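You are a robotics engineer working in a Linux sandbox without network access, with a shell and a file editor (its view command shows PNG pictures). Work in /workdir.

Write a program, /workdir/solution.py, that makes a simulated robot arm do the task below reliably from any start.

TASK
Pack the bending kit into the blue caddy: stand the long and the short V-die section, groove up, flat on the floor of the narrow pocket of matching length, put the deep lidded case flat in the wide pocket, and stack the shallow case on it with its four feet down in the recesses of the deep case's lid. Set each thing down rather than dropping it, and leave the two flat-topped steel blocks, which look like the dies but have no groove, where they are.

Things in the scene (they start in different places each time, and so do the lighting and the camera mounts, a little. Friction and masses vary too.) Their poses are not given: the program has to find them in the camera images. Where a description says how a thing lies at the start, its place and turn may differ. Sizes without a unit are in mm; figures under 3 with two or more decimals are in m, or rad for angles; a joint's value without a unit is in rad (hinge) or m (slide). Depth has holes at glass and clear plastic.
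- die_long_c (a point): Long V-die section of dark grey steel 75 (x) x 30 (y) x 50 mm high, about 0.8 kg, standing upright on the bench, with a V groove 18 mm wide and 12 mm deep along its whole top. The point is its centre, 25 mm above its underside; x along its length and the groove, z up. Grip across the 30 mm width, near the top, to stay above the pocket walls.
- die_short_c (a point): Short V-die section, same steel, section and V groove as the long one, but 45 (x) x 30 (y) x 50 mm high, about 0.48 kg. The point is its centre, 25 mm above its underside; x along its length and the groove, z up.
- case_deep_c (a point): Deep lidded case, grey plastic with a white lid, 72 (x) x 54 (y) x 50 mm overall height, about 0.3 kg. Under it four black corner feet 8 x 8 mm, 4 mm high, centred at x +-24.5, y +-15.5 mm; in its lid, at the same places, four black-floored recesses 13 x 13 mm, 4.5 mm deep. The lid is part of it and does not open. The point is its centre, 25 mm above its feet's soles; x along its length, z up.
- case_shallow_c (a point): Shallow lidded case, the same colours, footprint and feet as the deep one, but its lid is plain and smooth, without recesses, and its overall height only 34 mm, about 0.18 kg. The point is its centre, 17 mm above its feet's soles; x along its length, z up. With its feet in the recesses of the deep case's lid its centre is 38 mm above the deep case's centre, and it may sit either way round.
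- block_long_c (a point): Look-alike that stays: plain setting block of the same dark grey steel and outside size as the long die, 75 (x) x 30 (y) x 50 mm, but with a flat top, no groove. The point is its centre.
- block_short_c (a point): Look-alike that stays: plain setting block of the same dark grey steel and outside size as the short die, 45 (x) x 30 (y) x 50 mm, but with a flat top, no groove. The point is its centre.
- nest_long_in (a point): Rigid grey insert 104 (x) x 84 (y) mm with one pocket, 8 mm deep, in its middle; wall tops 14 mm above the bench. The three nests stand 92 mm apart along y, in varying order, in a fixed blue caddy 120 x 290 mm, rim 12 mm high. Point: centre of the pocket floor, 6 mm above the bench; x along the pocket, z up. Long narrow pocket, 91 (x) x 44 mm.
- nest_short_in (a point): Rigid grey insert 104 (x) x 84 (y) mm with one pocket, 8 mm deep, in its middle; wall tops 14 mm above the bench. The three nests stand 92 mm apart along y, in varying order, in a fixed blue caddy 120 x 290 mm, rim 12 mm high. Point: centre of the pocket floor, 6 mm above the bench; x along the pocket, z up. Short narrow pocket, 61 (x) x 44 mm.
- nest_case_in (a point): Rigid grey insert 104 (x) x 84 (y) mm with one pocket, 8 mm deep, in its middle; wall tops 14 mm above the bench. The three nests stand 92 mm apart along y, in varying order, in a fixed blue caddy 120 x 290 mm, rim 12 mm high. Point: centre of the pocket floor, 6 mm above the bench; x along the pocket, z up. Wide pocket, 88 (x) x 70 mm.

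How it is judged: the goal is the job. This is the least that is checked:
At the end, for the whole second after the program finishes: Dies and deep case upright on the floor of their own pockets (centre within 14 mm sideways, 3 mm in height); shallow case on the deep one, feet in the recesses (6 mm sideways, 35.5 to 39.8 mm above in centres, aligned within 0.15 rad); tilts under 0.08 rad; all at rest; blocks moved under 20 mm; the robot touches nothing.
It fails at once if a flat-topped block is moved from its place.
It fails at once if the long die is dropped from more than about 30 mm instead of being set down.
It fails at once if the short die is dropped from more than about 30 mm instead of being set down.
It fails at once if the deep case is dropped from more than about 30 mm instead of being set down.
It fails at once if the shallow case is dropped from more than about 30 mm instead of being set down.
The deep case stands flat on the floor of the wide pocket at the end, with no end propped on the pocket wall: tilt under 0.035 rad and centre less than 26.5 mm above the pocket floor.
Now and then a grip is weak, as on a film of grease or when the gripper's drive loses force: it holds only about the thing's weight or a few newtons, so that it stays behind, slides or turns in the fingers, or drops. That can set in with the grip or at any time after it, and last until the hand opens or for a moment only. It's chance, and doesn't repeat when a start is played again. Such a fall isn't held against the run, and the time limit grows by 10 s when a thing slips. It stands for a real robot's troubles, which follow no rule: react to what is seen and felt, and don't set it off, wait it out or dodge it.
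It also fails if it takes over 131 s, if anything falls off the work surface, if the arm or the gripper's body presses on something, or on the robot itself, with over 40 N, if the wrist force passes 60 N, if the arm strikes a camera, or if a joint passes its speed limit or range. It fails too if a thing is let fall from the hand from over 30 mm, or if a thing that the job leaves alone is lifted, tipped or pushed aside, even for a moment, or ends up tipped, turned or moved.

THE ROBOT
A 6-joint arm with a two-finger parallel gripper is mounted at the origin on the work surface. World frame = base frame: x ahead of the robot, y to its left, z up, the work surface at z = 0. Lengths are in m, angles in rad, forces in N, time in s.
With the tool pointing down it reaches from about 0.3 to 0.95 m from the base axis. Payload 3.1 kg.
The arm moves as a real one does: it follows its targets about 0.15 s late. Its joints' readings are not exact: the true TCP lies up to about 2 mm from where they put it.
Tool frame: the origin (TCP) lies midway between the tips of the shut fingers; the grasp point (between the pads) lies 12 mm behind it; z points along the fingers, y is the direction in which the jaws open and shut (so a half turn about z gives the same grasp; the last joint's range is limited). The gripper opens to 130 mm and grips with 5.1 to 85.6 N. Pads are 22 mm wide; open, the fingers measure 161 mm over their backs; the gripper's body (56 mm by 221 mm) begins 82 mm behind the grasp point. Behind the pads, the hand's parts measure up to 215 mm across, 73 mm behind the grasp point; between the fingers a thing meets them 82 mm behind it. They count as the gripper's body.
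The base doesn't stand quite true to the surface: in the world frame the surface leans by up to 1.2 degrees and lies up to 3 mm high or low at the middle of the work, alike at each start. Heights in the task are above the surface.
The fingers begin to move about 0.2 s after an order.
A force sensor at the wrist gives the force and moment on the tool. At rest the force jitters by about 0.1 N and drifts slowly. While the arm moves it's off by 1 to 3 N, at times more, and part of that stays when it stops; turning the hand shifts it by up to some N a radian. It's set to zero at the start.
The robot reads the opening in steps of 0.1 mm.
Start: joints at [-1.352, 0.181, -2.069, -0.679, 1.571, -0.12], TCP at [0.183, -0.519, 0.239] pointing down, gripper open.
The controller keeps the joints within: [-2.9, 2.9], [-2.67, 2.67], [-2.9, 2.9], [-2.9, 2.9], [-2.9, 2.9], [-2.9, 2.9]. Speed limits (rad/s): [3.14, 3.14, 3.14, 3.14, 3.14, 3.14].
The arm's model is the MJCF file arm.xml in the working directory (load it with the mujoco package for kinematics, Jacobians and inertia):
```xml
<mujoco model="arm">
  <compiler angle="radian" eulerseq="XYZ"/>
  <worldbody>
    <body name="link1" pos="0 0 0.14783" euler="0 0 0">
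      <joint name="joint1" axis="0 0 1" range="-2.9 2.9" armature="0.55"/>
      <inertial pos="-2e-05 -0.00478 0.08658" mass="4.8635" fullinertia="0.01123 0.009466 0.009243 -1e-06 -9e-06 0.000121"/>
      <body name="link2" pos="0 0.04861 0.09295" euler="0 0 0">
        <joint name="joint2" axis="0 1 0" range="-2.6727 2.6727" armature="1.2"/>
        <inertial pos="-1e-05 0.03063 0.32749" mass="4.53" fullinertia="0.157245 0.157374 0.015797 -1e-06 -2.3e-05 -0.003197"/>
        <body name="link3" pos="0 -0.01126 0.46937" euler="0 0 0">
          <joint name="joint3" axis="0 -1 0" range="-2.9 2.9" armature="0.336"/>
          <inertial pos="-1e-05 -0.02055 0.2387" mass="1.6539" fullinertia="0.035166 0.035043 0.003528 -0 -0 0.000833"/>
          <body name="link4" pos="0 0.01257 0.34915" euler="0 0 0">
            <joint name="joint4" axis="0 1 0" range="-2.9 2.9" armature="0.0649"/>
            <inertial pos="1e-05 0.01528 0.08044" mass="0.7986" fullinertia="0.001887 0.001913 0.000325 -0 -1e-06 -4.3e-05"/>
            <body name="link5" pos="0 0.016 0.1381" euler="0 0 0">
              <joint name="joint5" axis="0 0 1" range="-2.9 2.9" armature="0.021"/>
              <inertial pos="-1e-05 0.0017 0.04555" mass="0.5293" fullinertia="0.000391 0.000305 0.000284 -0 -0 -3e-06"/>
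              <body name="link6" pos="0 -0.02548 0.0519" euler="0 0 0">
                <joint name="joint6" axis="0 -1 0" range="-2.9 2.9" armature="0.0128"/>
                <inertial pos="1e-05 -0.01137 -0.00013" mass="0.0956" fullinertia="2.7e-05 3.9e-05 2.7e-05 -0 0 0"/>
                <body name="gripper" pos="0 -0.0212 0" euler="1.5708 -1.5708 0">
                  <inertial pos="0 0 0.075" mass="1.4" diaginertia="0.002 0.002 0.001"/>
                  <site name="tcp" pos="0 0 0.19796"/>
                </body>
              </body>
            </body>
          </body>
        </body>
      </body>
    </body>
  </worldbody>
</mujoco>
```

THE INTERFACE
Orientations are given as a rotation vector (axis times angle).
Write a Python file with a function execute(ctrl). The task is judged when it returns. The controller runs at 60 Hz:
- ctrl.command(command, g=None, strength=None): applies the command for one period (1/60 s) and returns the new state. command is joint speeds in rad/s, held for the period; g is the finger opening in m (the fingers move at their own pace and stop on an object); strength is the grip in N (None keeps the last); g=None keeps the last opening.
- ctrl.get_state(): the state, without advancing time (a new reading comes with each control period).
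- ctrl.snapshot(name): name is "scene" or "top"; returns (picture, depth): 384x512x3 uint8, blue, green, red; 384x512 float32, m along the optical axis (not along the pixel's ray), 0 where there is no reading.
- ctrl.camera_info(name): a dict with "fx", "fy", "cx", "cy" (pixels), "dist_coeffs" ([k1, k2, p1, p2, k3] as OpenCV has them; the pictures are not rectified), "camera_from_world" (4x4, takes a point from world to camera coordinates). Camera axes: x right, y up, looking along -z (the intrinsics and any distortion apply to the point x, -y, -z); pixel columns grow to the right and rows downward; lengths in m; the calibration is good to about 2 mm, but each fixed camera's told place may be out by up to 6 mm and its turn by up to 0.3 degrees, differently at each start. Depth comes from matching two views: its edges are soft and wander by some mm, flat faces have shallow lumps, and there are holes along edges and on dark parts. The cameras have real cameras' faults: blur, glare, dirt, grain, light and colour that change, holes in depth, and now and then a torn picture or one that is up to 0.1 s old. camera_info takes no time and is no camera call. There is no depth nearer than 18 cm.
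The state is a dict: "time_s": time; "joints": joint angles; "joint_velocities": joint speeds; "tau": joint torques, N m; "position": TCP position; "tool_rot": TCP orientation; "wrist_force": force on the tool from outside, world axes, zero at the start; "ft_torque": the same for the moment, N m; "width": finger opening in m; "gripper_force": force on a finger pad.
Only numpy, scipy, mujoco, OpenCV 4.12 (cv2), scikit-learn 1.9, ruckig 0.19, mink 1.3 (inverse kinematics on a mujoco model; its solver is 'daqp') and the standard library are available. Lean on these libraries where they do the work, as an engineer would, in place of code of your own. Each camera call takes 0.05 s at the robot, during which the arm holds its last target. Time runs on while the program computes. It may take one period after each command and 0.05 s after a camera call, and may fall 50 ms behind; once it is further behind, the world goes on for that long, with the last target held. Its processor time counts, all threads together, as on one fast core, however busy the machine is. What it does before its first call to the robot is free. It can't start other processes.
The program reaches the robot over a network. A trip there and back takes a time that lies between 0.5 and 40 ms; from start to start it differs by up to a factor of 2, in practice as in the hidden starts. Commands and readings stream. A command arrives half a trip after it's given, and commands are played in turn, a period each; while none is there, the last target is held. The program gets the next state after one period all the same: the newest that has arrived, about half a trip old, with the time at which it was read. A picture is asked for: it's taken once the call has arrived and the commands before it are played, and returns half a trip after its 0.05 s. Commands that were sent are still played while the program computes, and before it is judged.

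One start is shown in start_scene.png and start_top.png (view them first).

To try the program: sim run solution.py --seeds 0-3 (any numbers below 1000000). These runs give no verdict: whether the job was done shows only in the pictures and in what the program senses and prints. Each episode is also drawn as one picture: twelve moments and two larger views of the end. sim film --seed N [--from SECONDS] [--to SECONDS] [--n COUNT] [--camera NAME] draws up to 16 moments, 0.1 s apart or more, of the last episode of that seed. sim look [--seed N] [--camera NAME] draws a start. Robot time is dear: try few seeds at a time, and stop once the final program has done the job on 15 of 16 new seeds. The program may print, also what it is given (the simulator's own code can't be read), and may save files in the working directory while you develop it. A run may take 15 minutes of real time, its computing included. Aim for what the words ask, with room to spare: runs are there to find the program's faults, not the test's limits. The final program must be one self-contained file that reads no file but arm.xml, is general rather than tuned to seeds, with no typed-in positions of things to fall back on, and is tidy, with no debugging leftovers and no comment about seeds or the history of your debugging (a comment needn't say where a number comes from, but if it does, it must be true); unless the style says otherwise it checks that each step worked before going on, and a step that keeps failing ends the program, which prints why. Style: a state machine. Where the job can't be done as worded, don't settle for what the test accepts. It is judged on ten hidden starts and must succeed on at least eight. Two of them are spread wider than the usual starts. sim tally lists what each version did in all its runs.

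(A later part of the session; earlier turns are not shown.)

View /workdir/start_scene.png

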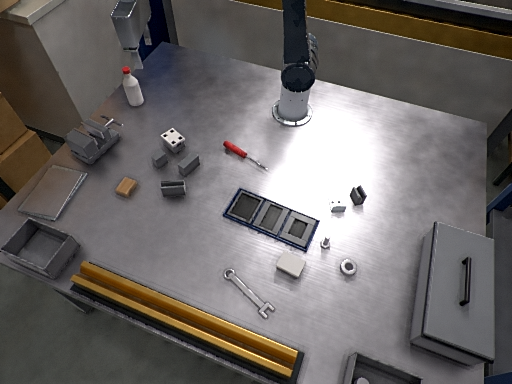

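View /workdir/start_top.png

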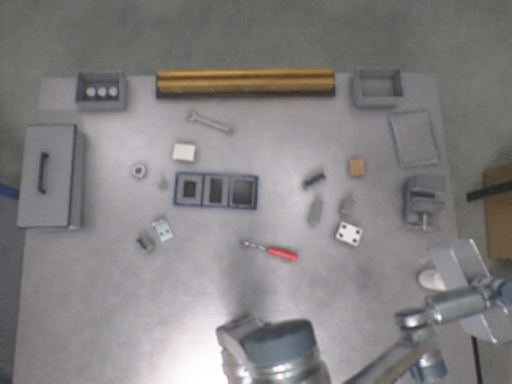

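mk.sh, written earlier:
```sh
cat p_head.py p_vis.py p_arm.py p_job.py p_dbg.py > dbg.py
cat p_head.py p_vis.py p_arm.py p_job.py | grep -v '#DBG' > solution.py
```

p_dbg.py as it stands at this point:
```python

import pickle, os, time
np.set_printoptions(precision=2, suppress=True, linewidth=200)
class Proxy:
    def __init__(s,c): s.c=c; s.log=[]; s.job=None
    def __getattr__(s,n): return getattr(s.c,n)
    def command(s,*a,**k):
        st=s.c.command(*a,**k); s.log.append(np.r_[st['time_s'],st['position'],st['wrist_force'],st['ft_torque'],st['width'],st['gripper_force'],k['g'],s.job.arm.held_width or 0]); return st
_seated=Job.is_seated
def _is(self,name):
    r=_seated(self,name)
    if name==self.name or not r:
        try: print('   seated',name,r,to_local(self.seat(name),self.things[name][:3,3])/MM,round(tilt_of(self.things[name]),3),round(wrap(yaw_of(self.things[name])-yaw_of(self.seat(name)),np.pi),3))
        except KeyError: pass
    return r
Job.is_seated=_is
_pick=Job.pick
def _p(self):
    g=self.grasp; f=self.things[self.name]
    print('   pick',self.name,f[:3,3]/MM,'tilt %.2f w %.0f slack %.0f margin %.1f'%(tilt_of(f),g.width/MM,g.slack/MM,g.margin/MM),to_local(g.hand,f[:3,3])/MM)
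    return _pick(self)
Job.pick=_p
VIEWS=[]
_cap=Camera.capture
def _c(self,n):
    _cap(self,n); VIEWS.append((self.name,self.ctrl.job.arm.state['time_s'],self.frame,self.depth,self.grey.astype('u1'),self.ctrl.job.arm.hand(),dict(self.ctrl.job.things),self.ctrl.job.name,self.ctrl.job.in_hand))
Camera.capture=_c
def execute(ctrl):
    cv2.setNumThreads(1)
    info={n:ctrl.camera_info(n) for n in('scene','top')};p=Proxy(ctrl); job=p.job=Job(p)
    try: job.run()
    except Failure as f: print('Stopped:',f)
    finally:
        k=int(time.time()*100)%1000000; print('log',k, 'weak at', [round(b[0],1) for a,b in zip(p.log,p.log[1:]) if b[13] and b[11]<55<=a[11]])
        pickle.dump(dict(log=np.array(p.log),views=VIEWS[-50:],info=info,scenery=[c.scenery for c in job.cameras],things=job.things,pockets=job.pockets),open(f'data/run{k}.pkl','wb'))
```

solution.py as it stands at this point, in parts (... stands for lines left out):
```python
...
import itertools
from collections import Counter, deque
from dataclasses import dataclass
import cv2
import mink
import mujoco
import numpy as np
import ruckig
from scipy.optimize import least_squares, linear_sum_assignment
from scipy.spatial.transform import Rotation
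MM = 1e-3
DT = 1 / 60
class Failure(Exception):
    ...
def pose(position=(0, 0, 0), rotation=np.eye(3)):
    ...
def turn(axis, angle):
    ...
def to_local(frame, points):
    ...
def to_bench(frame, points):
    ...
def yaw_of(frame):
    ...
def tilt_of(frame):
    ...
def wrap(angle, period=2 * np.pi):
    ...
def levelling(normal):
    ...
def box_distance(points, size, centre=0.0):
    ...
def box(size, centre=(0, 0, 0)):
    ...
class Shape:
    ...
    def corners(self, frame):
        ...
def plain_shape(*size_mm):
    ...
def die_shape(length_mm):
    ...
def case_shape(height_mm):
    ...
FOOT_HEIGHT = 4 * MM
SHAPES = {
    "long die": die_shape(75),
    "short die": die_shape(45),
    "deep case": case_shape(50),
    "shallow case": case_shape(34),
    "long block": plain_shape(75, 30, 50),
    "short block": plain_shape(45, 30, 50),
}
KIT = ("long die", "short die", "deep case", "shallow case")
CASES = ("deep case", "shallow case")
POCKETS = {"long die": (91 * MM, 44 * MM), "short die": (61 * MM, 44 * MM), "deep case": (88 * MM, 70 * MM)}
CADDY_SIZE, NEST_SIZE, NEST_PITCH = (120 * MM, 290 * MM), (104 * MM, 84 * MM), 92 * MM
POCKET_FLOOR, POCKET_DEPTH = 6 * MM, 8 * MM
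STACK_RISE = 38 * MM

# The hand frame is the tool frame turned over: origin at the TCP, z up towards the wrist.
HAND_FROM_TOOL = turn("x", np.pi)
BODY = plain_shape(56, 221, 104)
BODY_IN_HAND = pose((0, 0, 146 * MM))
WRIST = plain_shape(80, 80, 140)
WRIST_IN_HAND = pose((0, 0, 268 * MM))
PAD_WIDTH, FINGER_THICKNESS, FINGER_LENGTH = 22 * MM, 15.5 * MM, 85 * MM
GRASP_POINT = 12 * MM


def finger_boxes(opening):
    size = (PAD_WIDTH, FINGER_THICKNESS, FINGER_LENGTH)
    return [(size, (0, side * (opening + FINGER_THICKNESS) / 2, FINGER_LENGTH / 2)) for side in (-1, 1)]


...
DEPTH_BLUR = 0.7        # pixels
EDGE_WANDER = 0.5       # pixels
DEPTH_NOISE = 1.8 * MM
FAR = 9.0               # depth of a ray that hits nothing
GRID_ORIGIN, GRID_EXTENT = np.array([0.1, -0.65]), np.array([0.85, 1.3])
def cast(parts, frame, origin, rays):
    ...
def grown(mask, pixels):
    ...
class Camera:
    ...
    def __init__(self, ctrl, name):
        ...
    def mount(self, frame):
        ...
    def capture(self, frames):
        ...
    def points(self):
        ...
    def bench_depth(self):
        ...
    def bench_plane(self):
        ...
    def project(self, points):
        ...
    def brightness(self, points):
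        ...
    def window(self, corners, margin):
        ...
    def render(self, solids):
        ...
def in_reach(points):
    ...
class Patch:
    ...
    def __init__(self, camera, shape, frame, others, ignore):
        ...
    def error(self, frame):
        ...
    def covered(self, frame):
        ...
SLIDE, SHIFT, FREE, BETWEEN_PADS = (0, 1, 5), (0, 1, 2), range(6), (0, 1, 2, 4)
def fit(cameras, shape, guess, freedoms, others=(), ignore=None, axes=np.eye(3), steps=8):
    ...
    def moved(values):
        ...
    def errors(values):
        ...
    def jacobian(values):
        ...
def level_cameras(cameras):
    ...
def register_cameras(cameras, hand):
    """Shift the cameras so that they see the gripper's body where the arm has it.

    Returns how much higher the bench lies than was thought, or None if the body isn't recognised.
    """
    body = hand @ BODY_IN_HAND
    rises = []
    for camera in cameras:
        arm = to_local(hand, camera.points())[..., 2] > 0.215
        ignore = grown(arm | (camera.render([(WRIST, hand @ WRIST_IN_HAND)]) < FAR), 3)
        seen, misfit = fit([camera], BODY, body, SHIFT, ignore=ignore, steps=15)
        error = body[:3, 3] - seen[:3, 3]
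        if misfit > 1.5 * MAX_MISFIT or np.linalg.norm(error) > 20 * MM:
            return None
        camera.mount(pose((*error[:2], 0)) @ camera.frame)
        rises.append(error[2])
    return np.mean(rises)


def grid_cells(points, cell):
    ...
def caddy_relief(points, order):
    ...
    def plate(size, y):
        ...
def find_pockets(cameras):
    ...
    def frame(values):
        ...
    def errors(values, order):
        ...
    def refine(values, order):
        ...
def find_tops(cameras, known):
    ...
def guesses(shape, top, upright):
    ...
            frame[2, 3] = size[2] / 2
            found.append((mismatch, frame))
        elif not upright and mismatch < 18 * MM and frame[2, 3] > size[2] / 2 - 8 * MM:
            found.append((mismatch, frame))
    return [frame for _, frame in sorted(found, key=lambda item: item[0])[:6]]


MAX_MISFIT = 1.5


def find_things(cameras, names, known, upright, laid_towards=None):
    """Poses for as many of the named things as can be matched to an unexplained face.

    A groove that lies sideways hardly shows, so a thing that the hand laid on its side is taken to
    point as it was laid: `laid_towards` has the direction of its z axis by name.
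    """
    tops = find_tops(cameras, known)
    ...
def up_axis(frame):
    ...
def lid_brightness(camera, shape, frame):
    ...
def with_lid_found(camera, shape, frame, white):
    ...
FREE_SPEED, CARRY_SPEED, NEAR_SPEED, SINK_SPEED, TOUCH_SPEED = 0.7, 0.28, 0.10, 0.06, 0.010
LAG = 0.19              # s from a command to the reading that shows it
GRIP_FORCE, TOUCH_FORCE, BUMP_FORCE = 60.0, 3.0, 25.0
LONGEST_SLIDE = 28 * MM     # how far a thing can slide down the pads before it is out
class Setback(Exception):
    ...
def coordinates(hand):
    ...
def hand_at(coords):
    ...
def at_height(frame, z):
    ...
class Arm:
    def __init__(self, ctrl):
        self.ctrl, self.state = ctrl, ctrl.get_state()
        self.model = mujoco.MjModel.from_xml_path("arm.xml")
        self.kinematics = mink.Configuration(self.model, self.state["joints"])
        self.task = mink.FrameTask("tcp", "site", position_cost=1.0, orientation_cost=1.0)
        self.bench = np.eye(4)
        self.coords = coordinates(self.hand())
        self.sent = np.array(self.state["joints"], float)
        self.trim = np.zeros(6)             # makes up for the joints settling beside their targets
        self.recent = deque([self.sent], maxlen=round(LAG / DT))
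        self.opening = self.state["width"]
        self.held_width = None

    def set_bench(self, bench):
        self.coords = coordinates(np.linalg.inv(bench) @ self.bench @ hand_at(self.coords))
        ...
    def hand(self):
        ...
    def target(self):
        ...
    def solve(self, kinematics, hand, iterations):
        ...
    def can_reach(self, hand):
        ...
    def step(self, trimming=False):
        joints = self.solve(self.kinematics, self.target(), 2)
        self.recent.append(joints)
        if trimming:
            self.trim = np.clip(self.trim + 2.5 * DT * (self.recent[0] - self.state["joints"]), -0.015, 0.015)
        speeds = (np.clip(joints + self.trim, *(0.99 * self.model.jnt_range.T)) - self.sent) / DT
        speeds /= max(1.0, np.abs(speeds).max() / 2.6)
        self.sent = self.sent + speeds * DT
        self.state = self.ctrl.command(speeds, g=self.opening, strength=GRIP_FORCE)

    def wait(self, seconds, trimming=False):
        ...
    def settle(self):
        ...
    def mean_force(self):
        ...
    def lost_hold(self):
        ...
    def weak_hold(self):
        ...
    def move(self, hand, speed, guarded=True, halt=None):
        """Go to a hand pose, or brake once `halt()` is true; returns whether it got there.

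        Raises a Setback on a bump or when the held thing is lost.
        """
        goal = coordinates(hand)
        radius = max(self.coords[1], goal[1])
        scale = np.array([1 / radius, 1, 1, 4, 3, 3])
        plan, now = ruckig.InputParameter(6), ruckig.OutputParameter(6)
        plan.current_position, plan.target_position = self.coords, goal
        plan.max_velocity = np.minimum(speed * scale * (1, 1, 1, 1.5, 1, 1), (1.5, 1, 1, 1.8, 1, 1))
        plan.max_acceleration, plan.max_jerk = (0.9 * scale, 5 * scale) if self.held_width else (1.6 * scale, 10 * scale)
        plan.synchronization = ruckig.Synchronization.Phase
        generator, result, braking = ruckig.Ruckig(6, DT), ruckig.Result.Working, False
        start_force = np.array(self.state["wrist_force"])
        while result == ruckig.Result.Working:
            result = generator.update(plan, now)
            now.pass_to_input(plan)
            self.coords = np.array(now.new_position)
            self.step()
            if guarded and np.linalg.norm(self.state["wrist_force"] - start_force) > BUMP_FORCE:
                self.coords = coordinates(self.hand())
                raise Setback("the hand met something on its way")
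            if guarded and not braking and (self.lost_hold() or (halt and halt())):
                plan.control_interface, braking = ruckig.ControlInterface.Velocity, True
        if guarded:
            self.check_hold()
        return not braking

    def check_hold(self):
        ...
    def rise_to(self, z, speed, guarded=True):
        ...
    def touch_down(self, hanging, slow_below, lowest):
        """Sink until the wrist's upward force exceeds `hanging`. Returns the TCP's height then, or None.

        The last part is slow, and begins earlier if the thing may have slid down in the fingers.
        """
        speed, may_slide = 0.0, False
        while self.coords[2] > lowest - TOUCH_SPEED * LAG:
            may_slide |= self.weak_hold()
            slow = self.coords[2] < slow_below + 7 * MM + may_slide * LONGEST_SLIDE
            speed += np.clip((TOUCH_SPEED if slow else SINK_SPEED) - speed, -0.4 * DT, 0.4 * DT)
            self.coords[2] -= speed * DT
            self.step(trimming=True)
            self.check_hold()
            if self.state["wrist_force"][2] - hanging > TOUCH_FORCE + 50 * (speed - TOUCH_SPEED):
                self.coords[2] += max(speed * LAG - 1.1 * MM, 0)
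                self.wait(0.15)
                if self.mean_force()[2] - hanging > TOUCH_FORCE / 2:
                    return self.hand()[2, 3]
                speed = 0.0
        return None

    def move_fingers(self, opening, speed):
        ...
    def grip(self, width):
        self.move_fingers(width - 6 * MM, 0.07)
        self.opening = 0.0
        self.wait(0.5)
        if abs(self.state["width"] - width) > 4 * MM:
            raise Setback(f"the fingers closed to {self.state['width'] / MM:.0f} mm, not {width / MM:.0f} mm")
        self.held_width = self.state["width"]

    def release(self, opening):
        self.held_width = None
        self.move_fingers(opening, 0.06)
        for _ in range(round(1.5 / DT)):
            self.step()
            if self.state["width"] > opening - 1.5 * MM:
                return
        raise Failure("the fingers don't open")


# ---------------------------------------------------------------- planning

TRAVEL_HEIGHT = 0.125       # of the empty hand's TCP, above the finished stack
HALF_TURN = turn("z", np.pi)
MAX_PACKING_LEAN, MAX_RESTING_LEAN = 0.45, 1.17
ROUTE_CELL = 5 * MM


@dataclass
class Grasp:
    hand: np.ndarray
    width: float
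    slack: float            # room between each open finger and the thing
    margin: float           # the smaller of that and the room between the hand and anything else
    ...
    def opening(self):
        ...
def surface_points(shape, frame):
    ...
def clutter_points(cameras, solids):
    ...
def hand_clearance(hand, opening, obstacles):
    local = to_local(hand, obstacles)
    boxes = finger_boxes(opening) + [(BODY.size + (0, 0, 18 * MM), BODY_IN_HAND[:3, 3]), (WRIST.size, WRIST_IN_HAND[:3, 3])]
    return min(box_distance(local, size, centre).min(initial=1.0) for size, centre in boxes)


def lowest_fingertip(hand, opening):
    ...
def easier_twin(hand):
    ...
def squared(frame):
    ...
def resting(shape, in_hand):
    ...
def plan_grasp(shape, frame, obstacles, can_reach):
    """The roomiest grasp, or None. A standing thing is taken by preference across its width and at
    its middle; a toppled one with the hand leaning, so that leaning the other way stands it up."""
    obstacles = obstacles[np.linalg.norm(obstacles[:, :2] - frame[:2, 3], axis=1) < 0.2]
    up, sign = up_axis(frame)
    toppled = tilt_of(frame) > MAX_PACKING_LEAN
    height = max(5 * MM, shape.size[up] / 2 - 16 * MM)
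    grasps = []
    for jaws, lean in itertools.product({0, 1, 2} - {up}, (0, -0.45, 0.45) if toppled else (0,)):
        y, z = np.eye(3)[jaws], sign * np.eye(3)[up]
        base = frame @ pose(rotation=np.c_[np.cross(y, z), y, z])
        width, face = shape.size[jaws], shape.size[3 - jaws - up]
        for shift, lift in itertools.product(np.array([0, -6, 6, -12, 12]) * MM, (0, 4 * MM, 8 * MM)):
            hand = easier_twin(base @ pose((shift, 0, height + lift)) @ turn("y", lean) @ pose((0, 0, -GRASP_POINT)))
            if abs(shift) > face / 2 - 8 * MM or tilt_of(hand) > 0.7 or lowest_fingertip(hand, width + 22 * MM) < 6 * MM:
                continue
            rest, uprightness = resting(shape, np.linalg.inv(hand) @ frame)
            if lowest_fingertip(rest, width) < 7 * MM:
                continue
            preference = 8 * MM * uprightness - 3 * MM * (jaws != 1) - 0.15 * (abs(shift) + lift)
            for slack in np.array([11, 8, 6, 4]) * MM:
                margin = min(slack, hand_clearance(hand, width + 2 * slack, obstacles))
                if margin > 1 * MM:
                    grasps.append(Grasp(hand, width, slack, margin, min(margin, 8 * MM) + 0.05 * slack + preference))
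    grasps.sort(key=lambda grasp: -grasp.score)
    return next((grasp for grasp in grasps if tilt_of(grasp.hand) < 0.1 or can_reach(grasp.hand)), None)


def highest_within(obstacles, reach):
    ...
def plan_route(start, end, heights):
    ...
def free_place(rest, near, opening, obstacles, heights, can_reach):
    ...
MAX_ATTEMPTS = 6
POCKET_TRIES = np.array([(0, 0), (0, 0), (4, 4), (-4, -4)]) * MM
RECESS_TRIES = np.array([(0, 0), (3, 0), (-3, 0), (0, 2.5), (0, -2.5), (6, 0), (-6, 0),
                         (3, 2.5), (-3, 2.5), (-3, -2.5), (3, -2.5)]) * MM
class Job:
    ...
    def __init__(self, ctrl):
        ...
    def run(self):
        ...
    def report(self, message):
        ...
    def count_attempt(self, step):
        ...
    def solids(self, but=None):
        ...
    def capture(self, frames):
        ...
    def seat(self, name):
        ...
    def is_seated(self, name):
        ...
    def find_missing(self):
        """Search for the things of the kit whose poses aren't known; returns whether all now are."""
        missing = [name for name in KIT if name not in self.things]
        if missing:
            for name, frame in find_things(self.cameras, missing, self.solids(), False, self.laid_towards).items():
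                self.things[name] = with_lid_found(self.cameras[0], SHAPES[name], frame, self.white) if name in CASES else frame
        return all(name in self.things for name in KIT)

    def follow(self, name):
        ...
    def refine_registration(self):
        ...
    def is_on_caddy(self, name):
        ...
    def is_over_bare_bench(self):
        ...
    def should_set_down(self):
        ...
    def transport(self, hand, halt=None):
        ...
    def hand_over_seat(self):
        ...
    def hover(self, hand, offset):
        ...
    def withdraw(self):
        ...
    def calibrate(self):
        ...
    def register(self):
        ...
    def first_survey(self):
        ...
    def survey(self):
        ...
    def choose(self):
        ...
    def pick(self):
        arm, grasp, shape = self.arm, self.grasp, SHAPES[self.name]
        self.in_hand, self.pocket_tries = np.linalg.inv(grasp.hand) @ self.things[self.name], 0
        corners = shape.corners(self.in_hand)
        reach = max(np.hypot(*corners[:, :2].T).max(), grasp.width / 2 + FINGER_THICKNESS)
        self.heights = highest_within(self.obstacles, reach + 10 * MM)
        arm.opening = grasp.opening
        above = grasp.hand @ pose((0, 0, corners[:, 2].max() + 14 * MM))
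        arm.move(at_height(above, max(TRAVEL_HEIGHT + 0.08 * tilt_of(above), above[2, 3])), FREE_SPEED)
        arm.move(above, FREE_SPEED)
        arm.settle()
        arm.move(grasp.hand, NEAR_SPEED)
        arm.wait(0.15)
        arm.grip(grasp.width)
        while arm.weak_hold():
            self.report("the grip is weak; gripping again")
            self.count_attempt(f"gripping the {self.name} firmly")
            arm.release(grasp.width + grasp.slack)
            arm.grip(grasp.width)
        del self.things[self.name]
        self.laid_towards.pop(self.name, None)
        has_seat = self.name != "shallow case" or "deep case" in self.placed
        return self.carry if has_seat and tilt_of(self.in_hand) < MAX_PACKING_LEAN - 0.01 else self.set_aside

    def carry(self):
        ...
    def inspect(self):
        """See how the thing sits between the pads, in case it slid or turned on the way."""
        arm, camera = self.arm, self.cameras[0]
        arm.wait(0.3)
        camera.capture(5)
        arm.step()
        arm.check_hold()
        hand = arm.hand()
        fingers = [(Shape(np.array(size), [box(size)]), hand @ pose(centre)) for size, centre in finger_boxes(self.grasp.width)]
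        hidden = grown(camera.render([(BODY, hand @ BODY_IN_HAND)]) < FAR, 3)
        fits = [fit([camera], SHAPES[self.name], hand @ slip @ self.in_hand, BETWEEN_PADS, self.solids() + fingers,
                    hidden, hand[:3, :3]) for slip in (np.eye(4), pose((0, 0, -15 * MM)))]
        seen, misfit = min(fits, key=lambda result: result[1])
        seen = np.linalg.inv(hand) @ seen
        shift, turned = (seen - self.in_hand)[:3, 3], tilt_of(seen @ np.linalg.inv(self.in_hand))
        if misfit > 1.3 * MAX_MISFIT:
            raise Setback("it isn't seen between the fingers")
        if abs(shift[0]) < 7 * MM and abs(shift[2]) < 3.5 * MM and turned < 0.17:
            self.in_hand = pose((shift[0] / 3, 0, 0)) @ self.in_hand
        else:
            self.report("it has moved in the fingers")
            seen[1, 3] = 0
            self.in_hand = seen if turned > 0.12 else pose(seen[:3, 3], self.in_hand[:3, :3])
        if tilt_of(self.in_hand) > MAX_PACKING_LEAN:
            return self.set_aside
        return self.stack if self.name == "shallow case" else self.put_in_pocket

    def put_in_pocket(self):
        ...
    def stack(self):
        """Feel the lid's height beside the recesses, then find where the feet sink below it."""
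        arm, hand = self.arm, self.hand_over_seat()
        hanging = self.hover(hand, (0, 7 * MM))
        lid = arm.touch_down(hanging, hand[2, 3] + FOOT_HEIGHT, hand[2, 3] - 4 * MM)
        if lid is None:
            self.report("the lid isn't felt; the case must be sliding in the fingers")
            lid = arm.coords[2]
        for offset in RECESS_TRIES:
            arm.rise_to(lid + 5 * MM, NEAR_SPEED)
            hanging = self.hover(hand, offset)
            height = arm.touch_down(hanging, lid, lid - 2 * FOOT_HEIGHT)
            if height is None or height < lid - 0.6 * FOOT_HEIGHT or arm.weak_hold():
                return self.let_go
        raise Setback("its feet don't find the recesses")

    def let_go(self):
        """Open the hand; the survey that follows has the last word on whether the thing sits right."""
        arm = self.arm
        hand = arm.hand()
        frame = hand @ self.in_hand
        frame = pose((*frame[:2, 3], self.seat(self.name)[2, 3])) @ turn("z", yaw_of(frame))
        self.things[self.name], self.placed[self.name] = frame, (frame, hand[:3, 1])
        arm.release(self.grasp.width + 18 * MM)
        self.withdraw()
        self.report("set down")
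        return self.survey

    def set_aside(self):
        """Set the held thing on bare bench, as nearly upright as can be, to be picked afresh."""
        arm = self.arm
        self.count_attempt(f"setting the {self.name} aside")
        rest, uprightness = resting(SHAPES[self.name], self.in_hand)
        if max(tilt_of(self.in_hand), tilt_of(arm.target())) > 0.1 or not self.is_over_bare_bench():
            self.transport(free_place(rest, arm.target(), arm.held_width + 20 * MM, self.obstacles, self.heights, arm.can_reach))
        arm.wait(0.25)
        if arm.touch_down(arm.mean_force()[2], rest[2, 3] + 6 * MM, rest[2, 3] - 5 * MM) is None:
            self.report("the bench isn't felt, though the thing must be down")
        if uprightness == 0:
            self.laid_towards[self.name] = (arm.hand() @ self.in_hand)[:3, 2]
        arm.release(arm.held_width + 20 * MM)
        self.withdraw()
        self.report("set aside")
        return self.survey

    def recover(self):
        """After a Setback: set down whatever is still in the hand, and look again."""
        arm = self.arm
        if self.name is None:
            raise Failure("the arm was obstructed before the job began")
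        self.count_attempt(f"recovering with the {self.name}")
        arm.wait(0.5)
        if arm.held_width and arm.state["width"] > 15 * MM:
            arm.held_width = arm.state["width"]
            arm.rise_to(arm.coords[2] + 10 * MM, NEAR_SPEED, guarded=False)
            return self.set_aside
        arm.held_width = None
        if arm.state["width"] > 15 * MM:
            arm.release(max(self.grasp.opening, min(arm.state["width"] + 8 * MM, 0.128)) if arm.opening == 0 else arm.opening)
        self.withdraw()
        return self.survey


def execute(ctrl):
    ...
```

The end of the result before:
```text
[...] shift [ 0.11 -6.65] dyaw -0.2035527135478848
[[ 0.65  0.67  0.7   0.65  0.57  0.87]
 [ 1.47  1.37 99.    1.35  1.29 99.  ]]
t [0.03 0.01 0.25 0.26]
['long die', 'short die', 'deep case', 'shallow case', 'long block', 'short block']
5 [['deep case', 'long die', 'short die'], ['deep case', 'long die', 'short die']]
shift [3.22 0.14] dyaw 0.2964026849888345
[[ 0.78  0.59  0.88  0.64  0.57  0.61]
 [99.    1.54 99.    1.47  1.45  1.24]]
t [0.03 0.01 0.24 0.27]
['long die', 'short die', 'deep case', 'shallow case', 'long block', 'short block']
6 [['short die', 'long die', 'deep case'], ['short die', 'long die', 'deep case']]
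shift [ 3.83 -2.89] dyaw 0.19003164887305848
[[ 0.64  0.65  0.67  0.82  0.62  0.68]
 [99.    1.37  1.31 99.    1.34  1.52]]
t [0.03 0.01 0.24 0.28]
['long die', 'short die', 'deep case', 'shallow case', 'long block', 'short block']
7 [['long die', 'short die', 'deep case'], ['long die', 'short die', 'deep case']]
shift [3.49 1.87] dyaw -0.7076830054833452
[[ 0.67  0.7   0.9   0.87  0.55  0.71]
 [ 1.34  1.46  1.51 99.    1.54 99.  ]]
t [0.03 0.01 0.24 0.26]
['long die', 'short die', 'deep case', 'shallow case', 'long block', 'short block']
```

```bash
cd /workdir; python - <<'E'
s=open('p_arm.py').read()
s=s.replace('''        self.held_width = None

    def set_bench''','''        self.held_width = None
        self.may_have_slid = False          # the grip has been weak since the held thing was last seen

    def set_bench''')
s=s.replace('''strength=GRIP_FORCE)
''','''strength=GRIP_FORCE)
        self.may_have_slid |= self.weak_hold()
''')
s=s.replace("speed, may_slide = 0.0, False","speed = 0.0").replace("            may_slide |= self.weak_hold()\n","").replace("may_slide * LONGEST","self.may_have_slid * LONGEST")
s=s.replace('''        self.held_width = self.state["width"]
''','''        self.held_width, self.may_have_slid = self.state["width"], False
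''')
s=s.replace('''        plan.max_acceleration, plan.max_jerk = (0.9 * scale, 5 * scale) if self.held_width else (1.6 * scale, 10 * scale)
''','''        plan.max_acceleration = (0.9 if self.held_width else 1.6) * scale
        plan.max_jerk = (5 if self.held_width else 10) * scale
''')
open('p_arm.py','w').write(s)
s=open('p_vis.py').read()
s=s.replace("misfit > 1.5 * MAX_MISFIT or","misfit > 2 * MAX_MISFIT or")
s=s.replace("MAX_MISFIT = 1.5\n\n\n","").replace("FAR = 9.0","MAX_MISFIT = 1.5        # a model in its true place has a misfit below 1\nFAR = 9.0")
open('p_vis.py','w').write(s)
s=open('p_job.py').read()
s=s.replace('''        self.heights = highest_within(self.obstacles, reach + 10 * MM)
''','''        self.heights = np.maximum(highest_within(self.obstacles, reach + 10 * MM),
                                  highest_within(self.obstacles, BODY_REACH) - BODY_HEADROOM)
''')
s=s.replace("ROUTE_CELL = 5 * MM\n","ROUTE_CELL = 5 * MM\nBODY_REACH, BODY_HEADROOM = 0.125, 0.095    # the body's sweep about the TCP, and its height over a held thing's base\n")
s=s.replace('''        arm.step()
        arm.check_hold()
''','''        arm.may_have_slid = False
        arm.step()
        arm.check_hold()
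''')
a=s.index('        if lid is None:');b=s.index('    def let_go')
s=s[:a]+'''        for offset in RECESS_TRIES:
            if lid is None or arm.may_have_slid:
                break
            arm.rise_to(lid + 5 * MM, NEAR_SPEED)
            hanging = self.hover(hand, offset)
            height = arm.touch_down(hanging, lid, lid - 2 * FOOT_HEIGHT)
            print("   recess", offset / MM, height and round((height - lid) / MM, 2), (arm.hand() - hand)[:2, 3] / MM, round(arm.state["wrist_force"][2] - hanging, 1))  #DBG
            if height is None:
                break
            if height < lid - 0.6 * FOOT_HEIGHT and not arm.may_have_slid:
                return self.let_go
        else:
            raise Setback("its feet don't find the recesses")
        return self.regrip

    def regrip(self):
        """The case slides in the fingers, so touch can't be trusted: leave it on the lid and pick it afresh."""
        self.report("it slid in the fingers while its feet sought the recesses")
        self.arm.release(self.grasp.width + 18 * MM)
        self.withdraw()
        return self.survey

'''+s[b:]
s=s.replace('''        arm.held_width = None
        if arm.state["width"] > 15 * MM:
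            arm.release(max(self.grasp.opening, min(arm.state["width"] + 8 * MM, 0.128)) if arm.opening == 0 else arm.opening)
''','''        arm.held_width = None
        if arm.opening == 0 and arm.state["width"] > 15 * MM:
            arm.release(max(self.grasp.opening, arm.state["width"] + 8 * MM))
''')
s=s.replace('''                self.things[name] = with_lid_found(self.cameras[0], SHAPES[name], frame, self.white) if name in CASES else frame
''','''                if name in CASES:
                    frame = with_lid_found(self.cameras[0], SHAPES[name], frame, self.white)
                self.things[name] = frame
''')
s=s.replace('''    boxes = finger_boxes(opening) + [(BODY.size + (0, 0, 18 * MM), BODY_IN_HAND[:3, 3]), (WRIST.size, WRIST_IN_HAND[:3, 3])]
''','''    body_with_carriages = BODY.size + (0, 0, 18 * MM)
    boxes = finger_boxes(opening) + [(body_with_carriages, BODY_IN_HAND[:3, 3]), (WRIST.size, WRIST_IN_HAND[:3, 3])]
''')
s=s.replace('''            if abs(shift) > face / 2 - 8 * MM or tilt_of(hand) > 0.7 or lowest_fingertip(hand, width + 22 * MM) < 6 * MM:
                continue
''','''            if abs(shift) > face / 2 - 8 * MM or tilt_of(hand) > 0.7:
                continue
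''').replace("if lowest_fingertip(rest, width) < 7 * MM:","if min(lowest_fingertip(option, width + 22 * MM) for option in (hand, rest)) < 6 * MM:")
s=s.replace('''        fingers = [(Shape(np.array(size), [box(size)]), hand @ pose(centre)) for size, centre in finger_boxes(self.grasp.width)]
''','''        fingers = [(FINGER, hand @ pose(centre)) for _, centre in finger_boxes(self.grasp.width)]
''')
s=s.replace('''            self.transport(free_place(rest, arm.target(), arm.held_width + 20 * MM, self.obstacles, self.heights, arm.can_reach))
''','''            self.transport(free_place(rest, arm.target(), opening, self.obstacles, self.heights, arm.can_reach))
''').replace("        arm.release(arm.held_width + 20 * MM)","        arm.release(opening)").replace('''        rest, uprightness = resting(SHAPES[self.name], self.in_hand)
''','''        rest, uprightness = resting(SHAPES[self.name], self.in_hand)
        opening = arm.held_width + 20 * MM
''')
open('p_job.py','w').write(s)
s=open('p_head.py').read()
s=s.replace("GRASP_POINT =","FINGER = plain_shape(22, 15.5, 85)\nGRASP_POINT =").replace("PAD_WIDTH, FINGER_THICKNESS, FINGER_LENGTH = 22 * MM, 15.5 * MM, 85 * MM\nFINGER = plain_shape(22, 15.5, 85)\n","FINGER = plain_shape(22, 15.5, 85)\nPAD_WIDTH, FINGER_THICKNESS, FINGER_LENGTH = FINGER.size\n")
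s=s.replace("    size = (PAD_WIDTH, FINGER_THICKNESS, FINGER_LENGTH)\n    return [(size,","    return [(FINGER.size,")
open('p_head.py','w').write(s)
s=open('p_dbg.py').read()
s=s.replace("    return r\nJob.is","    if name in CASES and name==self.name: print('   white',round(lid_brightness(self.cameras[0],SHAPES[name],self.things[name])/self.white,2))\n    return r\nJob.is").replace("round(b[0],1)","round(float(b[0]),1)")
open('p_dbg.py','w').write(s)
E
sh mk.sh; awk 'length>120{print FILENAME": "FNR": "length}' solution.py; rm -f data/t1* ; sim run dbg.py --seeds 100-107 > out.txt; grep -v "register\|drawn\|printed" out.txt
```

```text
seed 100: ran (70.98 s, 1.2 s of it while the program computed)
  peaks (forces smoothed over 0.04 s; joint_speed as a share of its limit): {'wrist_N': 8.16, 'joint_speed': 0.44}
       pick long die [ 568.29 -223.91   25.  ] tilt 0.00 w 30 slack 11 margin 11.0 [0. 0. 3.]
       inspect [ 0.81  3.58 -1.73] 0.02 [0.73 0.71]
       pocket 1.06 [ 0.73 -0.3 ] 7.7
    [ 17.4 s] long die: set down
       seated long die True [ 1.99  0.21 -1.84] 0.019 0.0
       pick short die [463.15 395.49  25.  ] tilt 0.00 w 30 slack 11 margin 11.0 [0. 0. 3.]
       inspect [ 0.8  -0.19 -0.08] 0.01 [0.63 0.65]
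       pocket -0.48 [0.64 0.06] 7.1
    [ 33.3 s] short die: set down
       seated short die True [ 2.14 -0.61 -1.72] 0.061 0.048
       pick deep case [468.31 237.16  25.  ] tilt 0.00 w 54 slack 11 margin 11.0 [0. 0. 3.]
       inspect [-1.94  1.5  -0.36] 0.06 [1.15 1.13]
       pocket -0.42 [ 0.5  -0.05] 5.7
    [ 49.2 s] deep case: set down
       seated deep case True [ 0.25  0.38 -1.57] 0.063 0.0
       white 0.84
       pick shallow case [598.6 360.1  17. ] tilt 0.00 w 54 slack 11 margin 11.0 [0. 0. 7.]
       inspect [-1.88  1.15  2.36] 0.08 [0.99 1.  ]
       lid 2.88 5.8
       recess [0. 0.] -3.87 [0.39 0.41] 3.5
    [ 67.4 s] shallow case: set down
       seated shallow case True [ 0.85  1.41 -1.23] 0.051 0.01
       white 0.84
    [ 69.0 s] job: the kit is packed
    log 378799 weak at []
seed 101: ran (69.63 s, 1.07 s of it while the program computed)
  peaks (forces smoothed over 0.04 s; joint_speed as a share of its limit): {'wrist_N': 9.41, 'joint_speed': 0.41}
       pick long die [357.16 354.77  25.  ] tilt 0.00 w 30 slack 11 margin 11.0 [0. 0. 3.]
       inspect [1.85 3.31 0.52] 0.01 [0.69 0.71]
       pocket -0.58 [ 0.61 -0.31] 8.8
    [ 20.0 s] long die: set down
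       seated long die True [-0.33  0.47 -0.41] 0.015 -0.026
       pick short die [572.68 278.9   25.  ] tilt 0.00 w 30 slack 11 margin 11.0 [0. 0. 3.]
       inspect [0.51 1.86 0.18] 0.04 [0.59 0.63]
       pocket -0.66 [ 0.5  -0.06] 6.2
    [ 35.0 s] short die: set down
       seated short die True [ 0.59  0.66 -0.92] 0.019 0.003
       pick deep case [486.07 333.14  25.  ] tilt 0.00 w 54 slack 11 margin 11.0 [0. 0. 3.]
       inspect [0.69 1.05 0.4 ] 0.07 [0.76 0.76]
       pocket -0.76 [0.61 0.05] 8.1
    [ 49.5 s] deep case: set down
       seated deep case True [ 1.3  -0.27 -1.26] 0.014 -0.011
       white 1.08
       pick shallow case [659.5 217.2  17. ] tilt 0.00 w 54 slack 11 margin 11.0 [0. 0. 7.]
       inspect [0.3  1.07 0.53] 0.02 [0.95 0.95]
       lid 3.4 6.8
       recess [0. 0.] -3.99 [0.17 0.22] 7.3
    [ 65.9 s] shallow case: set down
       seated shallow case True [ 0.85  0.29 -0.66] 0.049 0.016
       white 1.09
    [ 67.6 s] job: the kit is packed
    log 378142 weak at []
seed 102: ran (70.95 s, 1.05 s of it while the program computed)
  peaks (forces smoothed over 0.04 s; joint_speed as a share of its limit): {'wrist_N': 8.51, 'joint_speed': 0.43}
       pick long die [479.09 227.69  25.  ] tilt 0.00 w 30 slack 11 margin 11.0 [0. 0. 3.]
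       inspect [-2.86  1.07 -1.76] 0.03 [0.98 0.92]
       pocket 1.09 [ 0.72 -0.15] 8.7
    [ 18.5 s] long die: set down
       seated long die True [-0.98  1.91 -0.22] 0.012 -0.031
       pick short die [323.88 297.26  25.  ] tilt 0.00 w 30 slack 11 margin 11.0 [0. 0. 3.]
    [ 26.1 s] short die: the grip is weak; gripping again
       inspect [ 1.93  2.2  -1.51] 0.02 [0.76 0.79]
       pocket 0.87 [ 0.42 -0.2 ] 4.9
    [ 35.5 s] short die: set down
       seated short die True [ 0.72  1.24 -1.27] 0.024 0.013
       pick deep case [555.77 331.11  25.  ] tilt 0.00 w 54 slack 11 margin 11.0 [0. 0. 3.]
       inspect [0.7  0.1  0.38] 0.08 [0.78 0.8 ]
       pocket 0.48 [ 0.44 -0.  ] 4.9
    [ 49.7 s] deep case: set down
       seated deep case True [ 1.44  0.08 -1.06] 0.014 0.001
       white 1.04
       pick shallow case [ 541.26 -203.16   17.  ] tilt 0.00 w 54 slack 8 margin 8.0 [0. 0. 7.]
       inspect [-0.31  0.21  3.64] 0.12 [0.9  0.89]
    [ 61.1 s] shallow case: it has moved in the fingers
       lid 6.21 7.2
       recess [0. 0.] -3.92 [-0.13  0.19] 3.4
    [ 67.0 s] shallow case: set down
       seated shallow case True [-0.22 -0.37 -0.61] 0.013 -0.001
       white 1.04
    [ 68.9 s] job: the kit is packed
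    log 378603 weak at []
seed 103: ran (66.7 s, 1.15 s of it while the program computed)
  peaks (forces smoothed over 0.04 s; joint_speed as a share of its limit): {'wrist_N': 8.61, 'joint_speed': 0.44}
       pick long die [636.18 120.59  25.  ] tilt 0.00 w 30 slack 11 margin 11.0 [0. 0. 3.]
       inspect [ 0.24  2.46 -1.58] 0.04 [0.84 0.84]
       pocket 0.9 [ 0.52 -0.16] 7.4
    [ 17.6 s] long die: set down
       seated long die True [ 0.03  1.74 -0.43] 0.003 -0.007
       pick short die [ 436.25 -237.09   25.  ] tilt 0.00 w 30 slack 11 margin 11.0 [0. 0. 3.]
       inspect [2.54 0.84 0.01] 0.0 [0.88 0.88]
       pocket -0.46 [ 0.62 -0.5 ] 10.0
    [ 31.2 s] short die: set down
       seated short die True [ 0.27 -0.7  -0.24] 0.06 -0.003
       pick deep case [ 611.58 -349.13   25.  ] tilt 0.00 w 54 slack 11 margin 11.0 [0. 0. 3.]
       inspect [-0.81  1.98  0.75] 0.1 [0.99 0.99]
       pocket 3.09 [ 0.54 -0.43] 6.6
    [ 44.8 s] deep case: set down
       seated deep case True [-0.6  -0.33 -1.54] 0.006 0.014
       white 1.03
       pick shallow case [548.9  364.12  17.  ] tilt 0.00 w 54 slack 11 margin 11.0 [0. 0. 7.]
       inspect [ 1.72  0.96 -0.84] 0.02 [1.08 1.09]
       lid 4.27 4.4
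       recess [0. 0.] -4.08 [ 0.2  -0.22] 7.4
    [ 63.3 s] shallow case: set down
       seated shallow case True [ 1.63  0.27 -0.89] 0.019 0.038
       white 1.05
    [ 64.7 s] job: the kit is packed
    log 378190 weak at [41.1]
seed 104: ran (90.28 s, 1.18 s of it while the program computed)
  peaks (forces smoothed over 0.04 s; joint_speed as a share of its limit): {'wrist_N': 10.07, 'joint_speed': 0.41}
       pick long die [522.64 357.44  25.  ] tilt 0.00 w 30 slack 11 margin 10.3 [0. 0. 3.]
       inspect [-1.11  2.34 -0.06] 0.03 [0.85 0.81]
       pocket -0.05 [ 0.56 -0.15] 7.6
    [ 20.5 s] long die: set down
       seated long die True [-1.19  1.66 -0.96] 0.049 0.038
       pick short die [582.09 308.07  25.  ] tilt 0.00 w 30 slack 11 margin 11.0 [0. 0. 3.]
       inspect [-0.83  2.31  0.97] 0.02 [0.82 0.89]
       pocket -0.88 [0.56 0.  ] 6.9
    [ 36.7 s] short die: set down
       seated short die True [-0.44  1.24 -1.62] 0.091 0.004
       pick deep case [ 333.8  -275.96   25.  ] tilt 0.00 w 54 slack 11 margin 11.0 [0. 0. 3.]
       inspect [-2.93  0.18 -1.07] 0.06 [0.88 0.88]
       pocket 0.96 [0.36 0.29] 5.0
    [ 52.6 s] deep case: set down
       seated deep case True [-0.38 -0.18 -1.2 ] 0.014 0.017
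       white 1.14
       pick shallow case [304.94 337.87  17.  ] tilt 0.00 w 54 slack 11 margin 11.0 [0. 0. 7.]
    [ 61.5 s] shallow case: the grip weakened on the way
    [ 67.6 s] shallow case: set aside
       pick shallow case [305.02 335.5   16.69] tilt 0.00 w 54 slack 11 margin 11.0 [0. 0. 7.]
       inspect [-0.49  0.35  1.22] 0.06 [0.95 0.97]
       lid 3.47 5.1
       recess [0. 0.] -3.95 [-0.06  0.21] 3.8
    [ 86.3 s] shallow case: set down
       seated shallow case True [-0.78 -0.38 -1.27] 0.02 0.028
       white 1.16
    [ 88.2 s] job: the kit is packed
    log 390215 weak at [61.5]
seed 105: ran (70.88 s, 1.19 s of it while the program computed)
  peaks (forces smoothed over 0.04 s; joint_speed as a share of its limit): {'wrist_N': 9.61, 'joint_speed': 0.43}
       pick long die [422.14 193.57  25.  ] tilt 0.00 w 30 slack 11 margin 11.0 [0. 0. 3.]
       inspect [-0.5   3.74 -0.71] 0.04 [0.62 0.59]
       pocket 0.67 [ 0.71 -0.18] 8.1
    [ 18.6 s] long die: set down
       seated long die True [-0.81  2.6  -1.37] 0.036 0.016
       pick short die [ 423.26 -298.62   25.  ] tilt 0.00 w 30 slack 11 margin 11.0 [0. 0. 3.]
       inspect [-1.61  3.19  0.6 ] 0.0 [0.59 0.6 ]
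       pocket -1.05 [0.38 0.11] 4.1
    [ 34.3 s] short die: set down
       seated short die True [-0.47  1.16 -0.98] 0.048 0.023
       pick deep case [ 531.58 -186.59   25.  ] tilt 0.00 w 54 slack 11 margin 11.0 [0. 0. 3.]
       inspect [-0.45  0.3   1.54] 0.09 [0.73 0.76]
       pocket -0.71 [0.43 0.25] 4.9
    [ 49.3 s] deep case: set down
       seated deep case True [-0.19  0.76 -1.04] 0.016 0.006
       white 1.01
       pick shallow case [ 477.43 -496.48   17.  ] tilt 0.00 w 54 slack 11 margin 7.9 [0. 0. 3.]
       inspect [-0.06  1.11  3.58] 0.07 [0.7  0.78]
    [ 61.0 s] shallow case: it has moved in the fingers
       lid 5.94 6.6
       recess [0. 0.] -3.98 [0.18 0.82] 6.1
    [ 67.0 s] shallow case: set down
       seated shallow case True [-1.12 -0.21 -0.3 ] 0.026 0.015
       white 1.01
    [ 68.8 s] job: the kit is packed
    log 388286 weak at []
seed 106: ran (72.08 s, 1.12 s of it while the program computed)
  peaks (forces smoothed over 0.04 s; joint_speed as a share of its limit): {'wrist_N': 9.45, 'joint_speed': 0.46}
       pick long die [ 401.14 -311.67   25.  ] tilt 0.00 w 30 slack 11 margin 11.0 [0. 0. 3.]
       inspect [ 0.21  3.71 -0.63] 0.0 [0.65 0.68]
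       pocket 0.23 [ 0.67 -0.33] 7.9
    [ 18.4 s] long die: set down
       seated long die True [ 0.29  0.62 -1.14] 0.014 0.008
       pick short die [446.9  339.67  25.  ] tilt 0.00 w 30 slack 11 margin 11.0 [0. 0. 3.]
       inspect [ 2.03  1.47 -0.46] 0.01 [0.66 0.66]
       pocket -0.09 [ 0.4  -0.18] 4.1
    [ 35.4 s] short die: set down
       seated short die True [ 0.49 -0.01 -1.77] 0.041 0.041
       pick deep case [495.56 189.78  25.  ] tilt 0.00 w 54 slack 11 margin 11.0 [0. 0. 3.]
       inspect [-1.48  1.71  0.47] 0.07 [0.78 0.79]
       pocket -0.16 [0.71 0.03] 7.7
    [ 49.4 s] deep case: set down
       seated deep case True [ 0.79 -0.21 -1.26] 0.033 -0.018
       white 0.97
       pick shallow case [326.1  338.41  17.  ] tilt 0.00 w 54 slack 11 margin 11.0 [0. 0. 7.]
       inspect [-1.14  2.14  1.55] 0.05 [0.67 0.69]
       lid 3.73 6.9
       recess [0. 0.] -3.93 [-0.01  0.56] 4.2
    [ 68.0 s] shallow case: set down
       seated shallow case True [-0.8  -0.5  -0.76] 0.016 0.022
       white 0.98
    [ 70.1 s] job: the kit is packed
    log 388428 weak at []
seed 107: ran (68.17 s, 1.15 s of it while the program computed)
  peaks (forces smoothed over 0.04 s; joint_speed as a share of its limit): {'wrist_N': 8.23, 'joint_speed': 0.77}
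       pick long die [409.52 336.51  25.  ] tilt 0.00 w 30 slack 11 margin 11.0 [0. 0. 3.]
       inspect [-1.04  0.62  0.01] 0.01 [0.62 0.66]
       pocket -0.16 [0.73 0.14] 6.9
    [ 18.4 s] long die: set down
       seated long die True [ 0.75 -0.87 -0.97] 0.033 0.01
       pick short die [512.42 147.8   25.  ] tilt 0.00 w 30 slack 11 margin 11.0 [0. 0. 3.]
       inspect [-0.56  2.71  0.13] 0.02 [0.83 0.81]
       pocket -0.5 [ 0.7  -0.01] 8.0
    [ 33.4 s] short die: set down
       seated short die True [ 0.75  1.57 -1.31] 0.03 0.067
       pick deep case [ 620.01 -157.85   25.  ] tilt 0.00 w 54 slack 11 margin 11.0 [0. 0. 3.]
       inspect [0.64 1.79 0.65] 0.08 [0.96 0.94]
       pocket 0.15 [ 0.69 -0.21] 7.5
    [ 47.0 s] deep case: set down
       seated deep case True [ 1.28 -1.74 -1.53] 0.016 -0.002
       white 1.03
       pick shallow case [ 495.14 -467.18   17.  ] tilt 0.00 w 54 slack 11 margin 11.0 [0. 0. 7.]
       inspect [0.04 2.44 0.23] 0.07 [0.95 0.94]
       lid 4.79 7.2
       recess [0. 0.] -3.92 [0.73 0.58] 6.4
    [ 64.3 s] shallow case: set down
       seated shallow case True [-0.6  -0.43 -1.  ] 0.024 0.047
       white 1.07
    [ 66.1 s] job: the kit is packed
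    log 388438 weak at []
8 run
```

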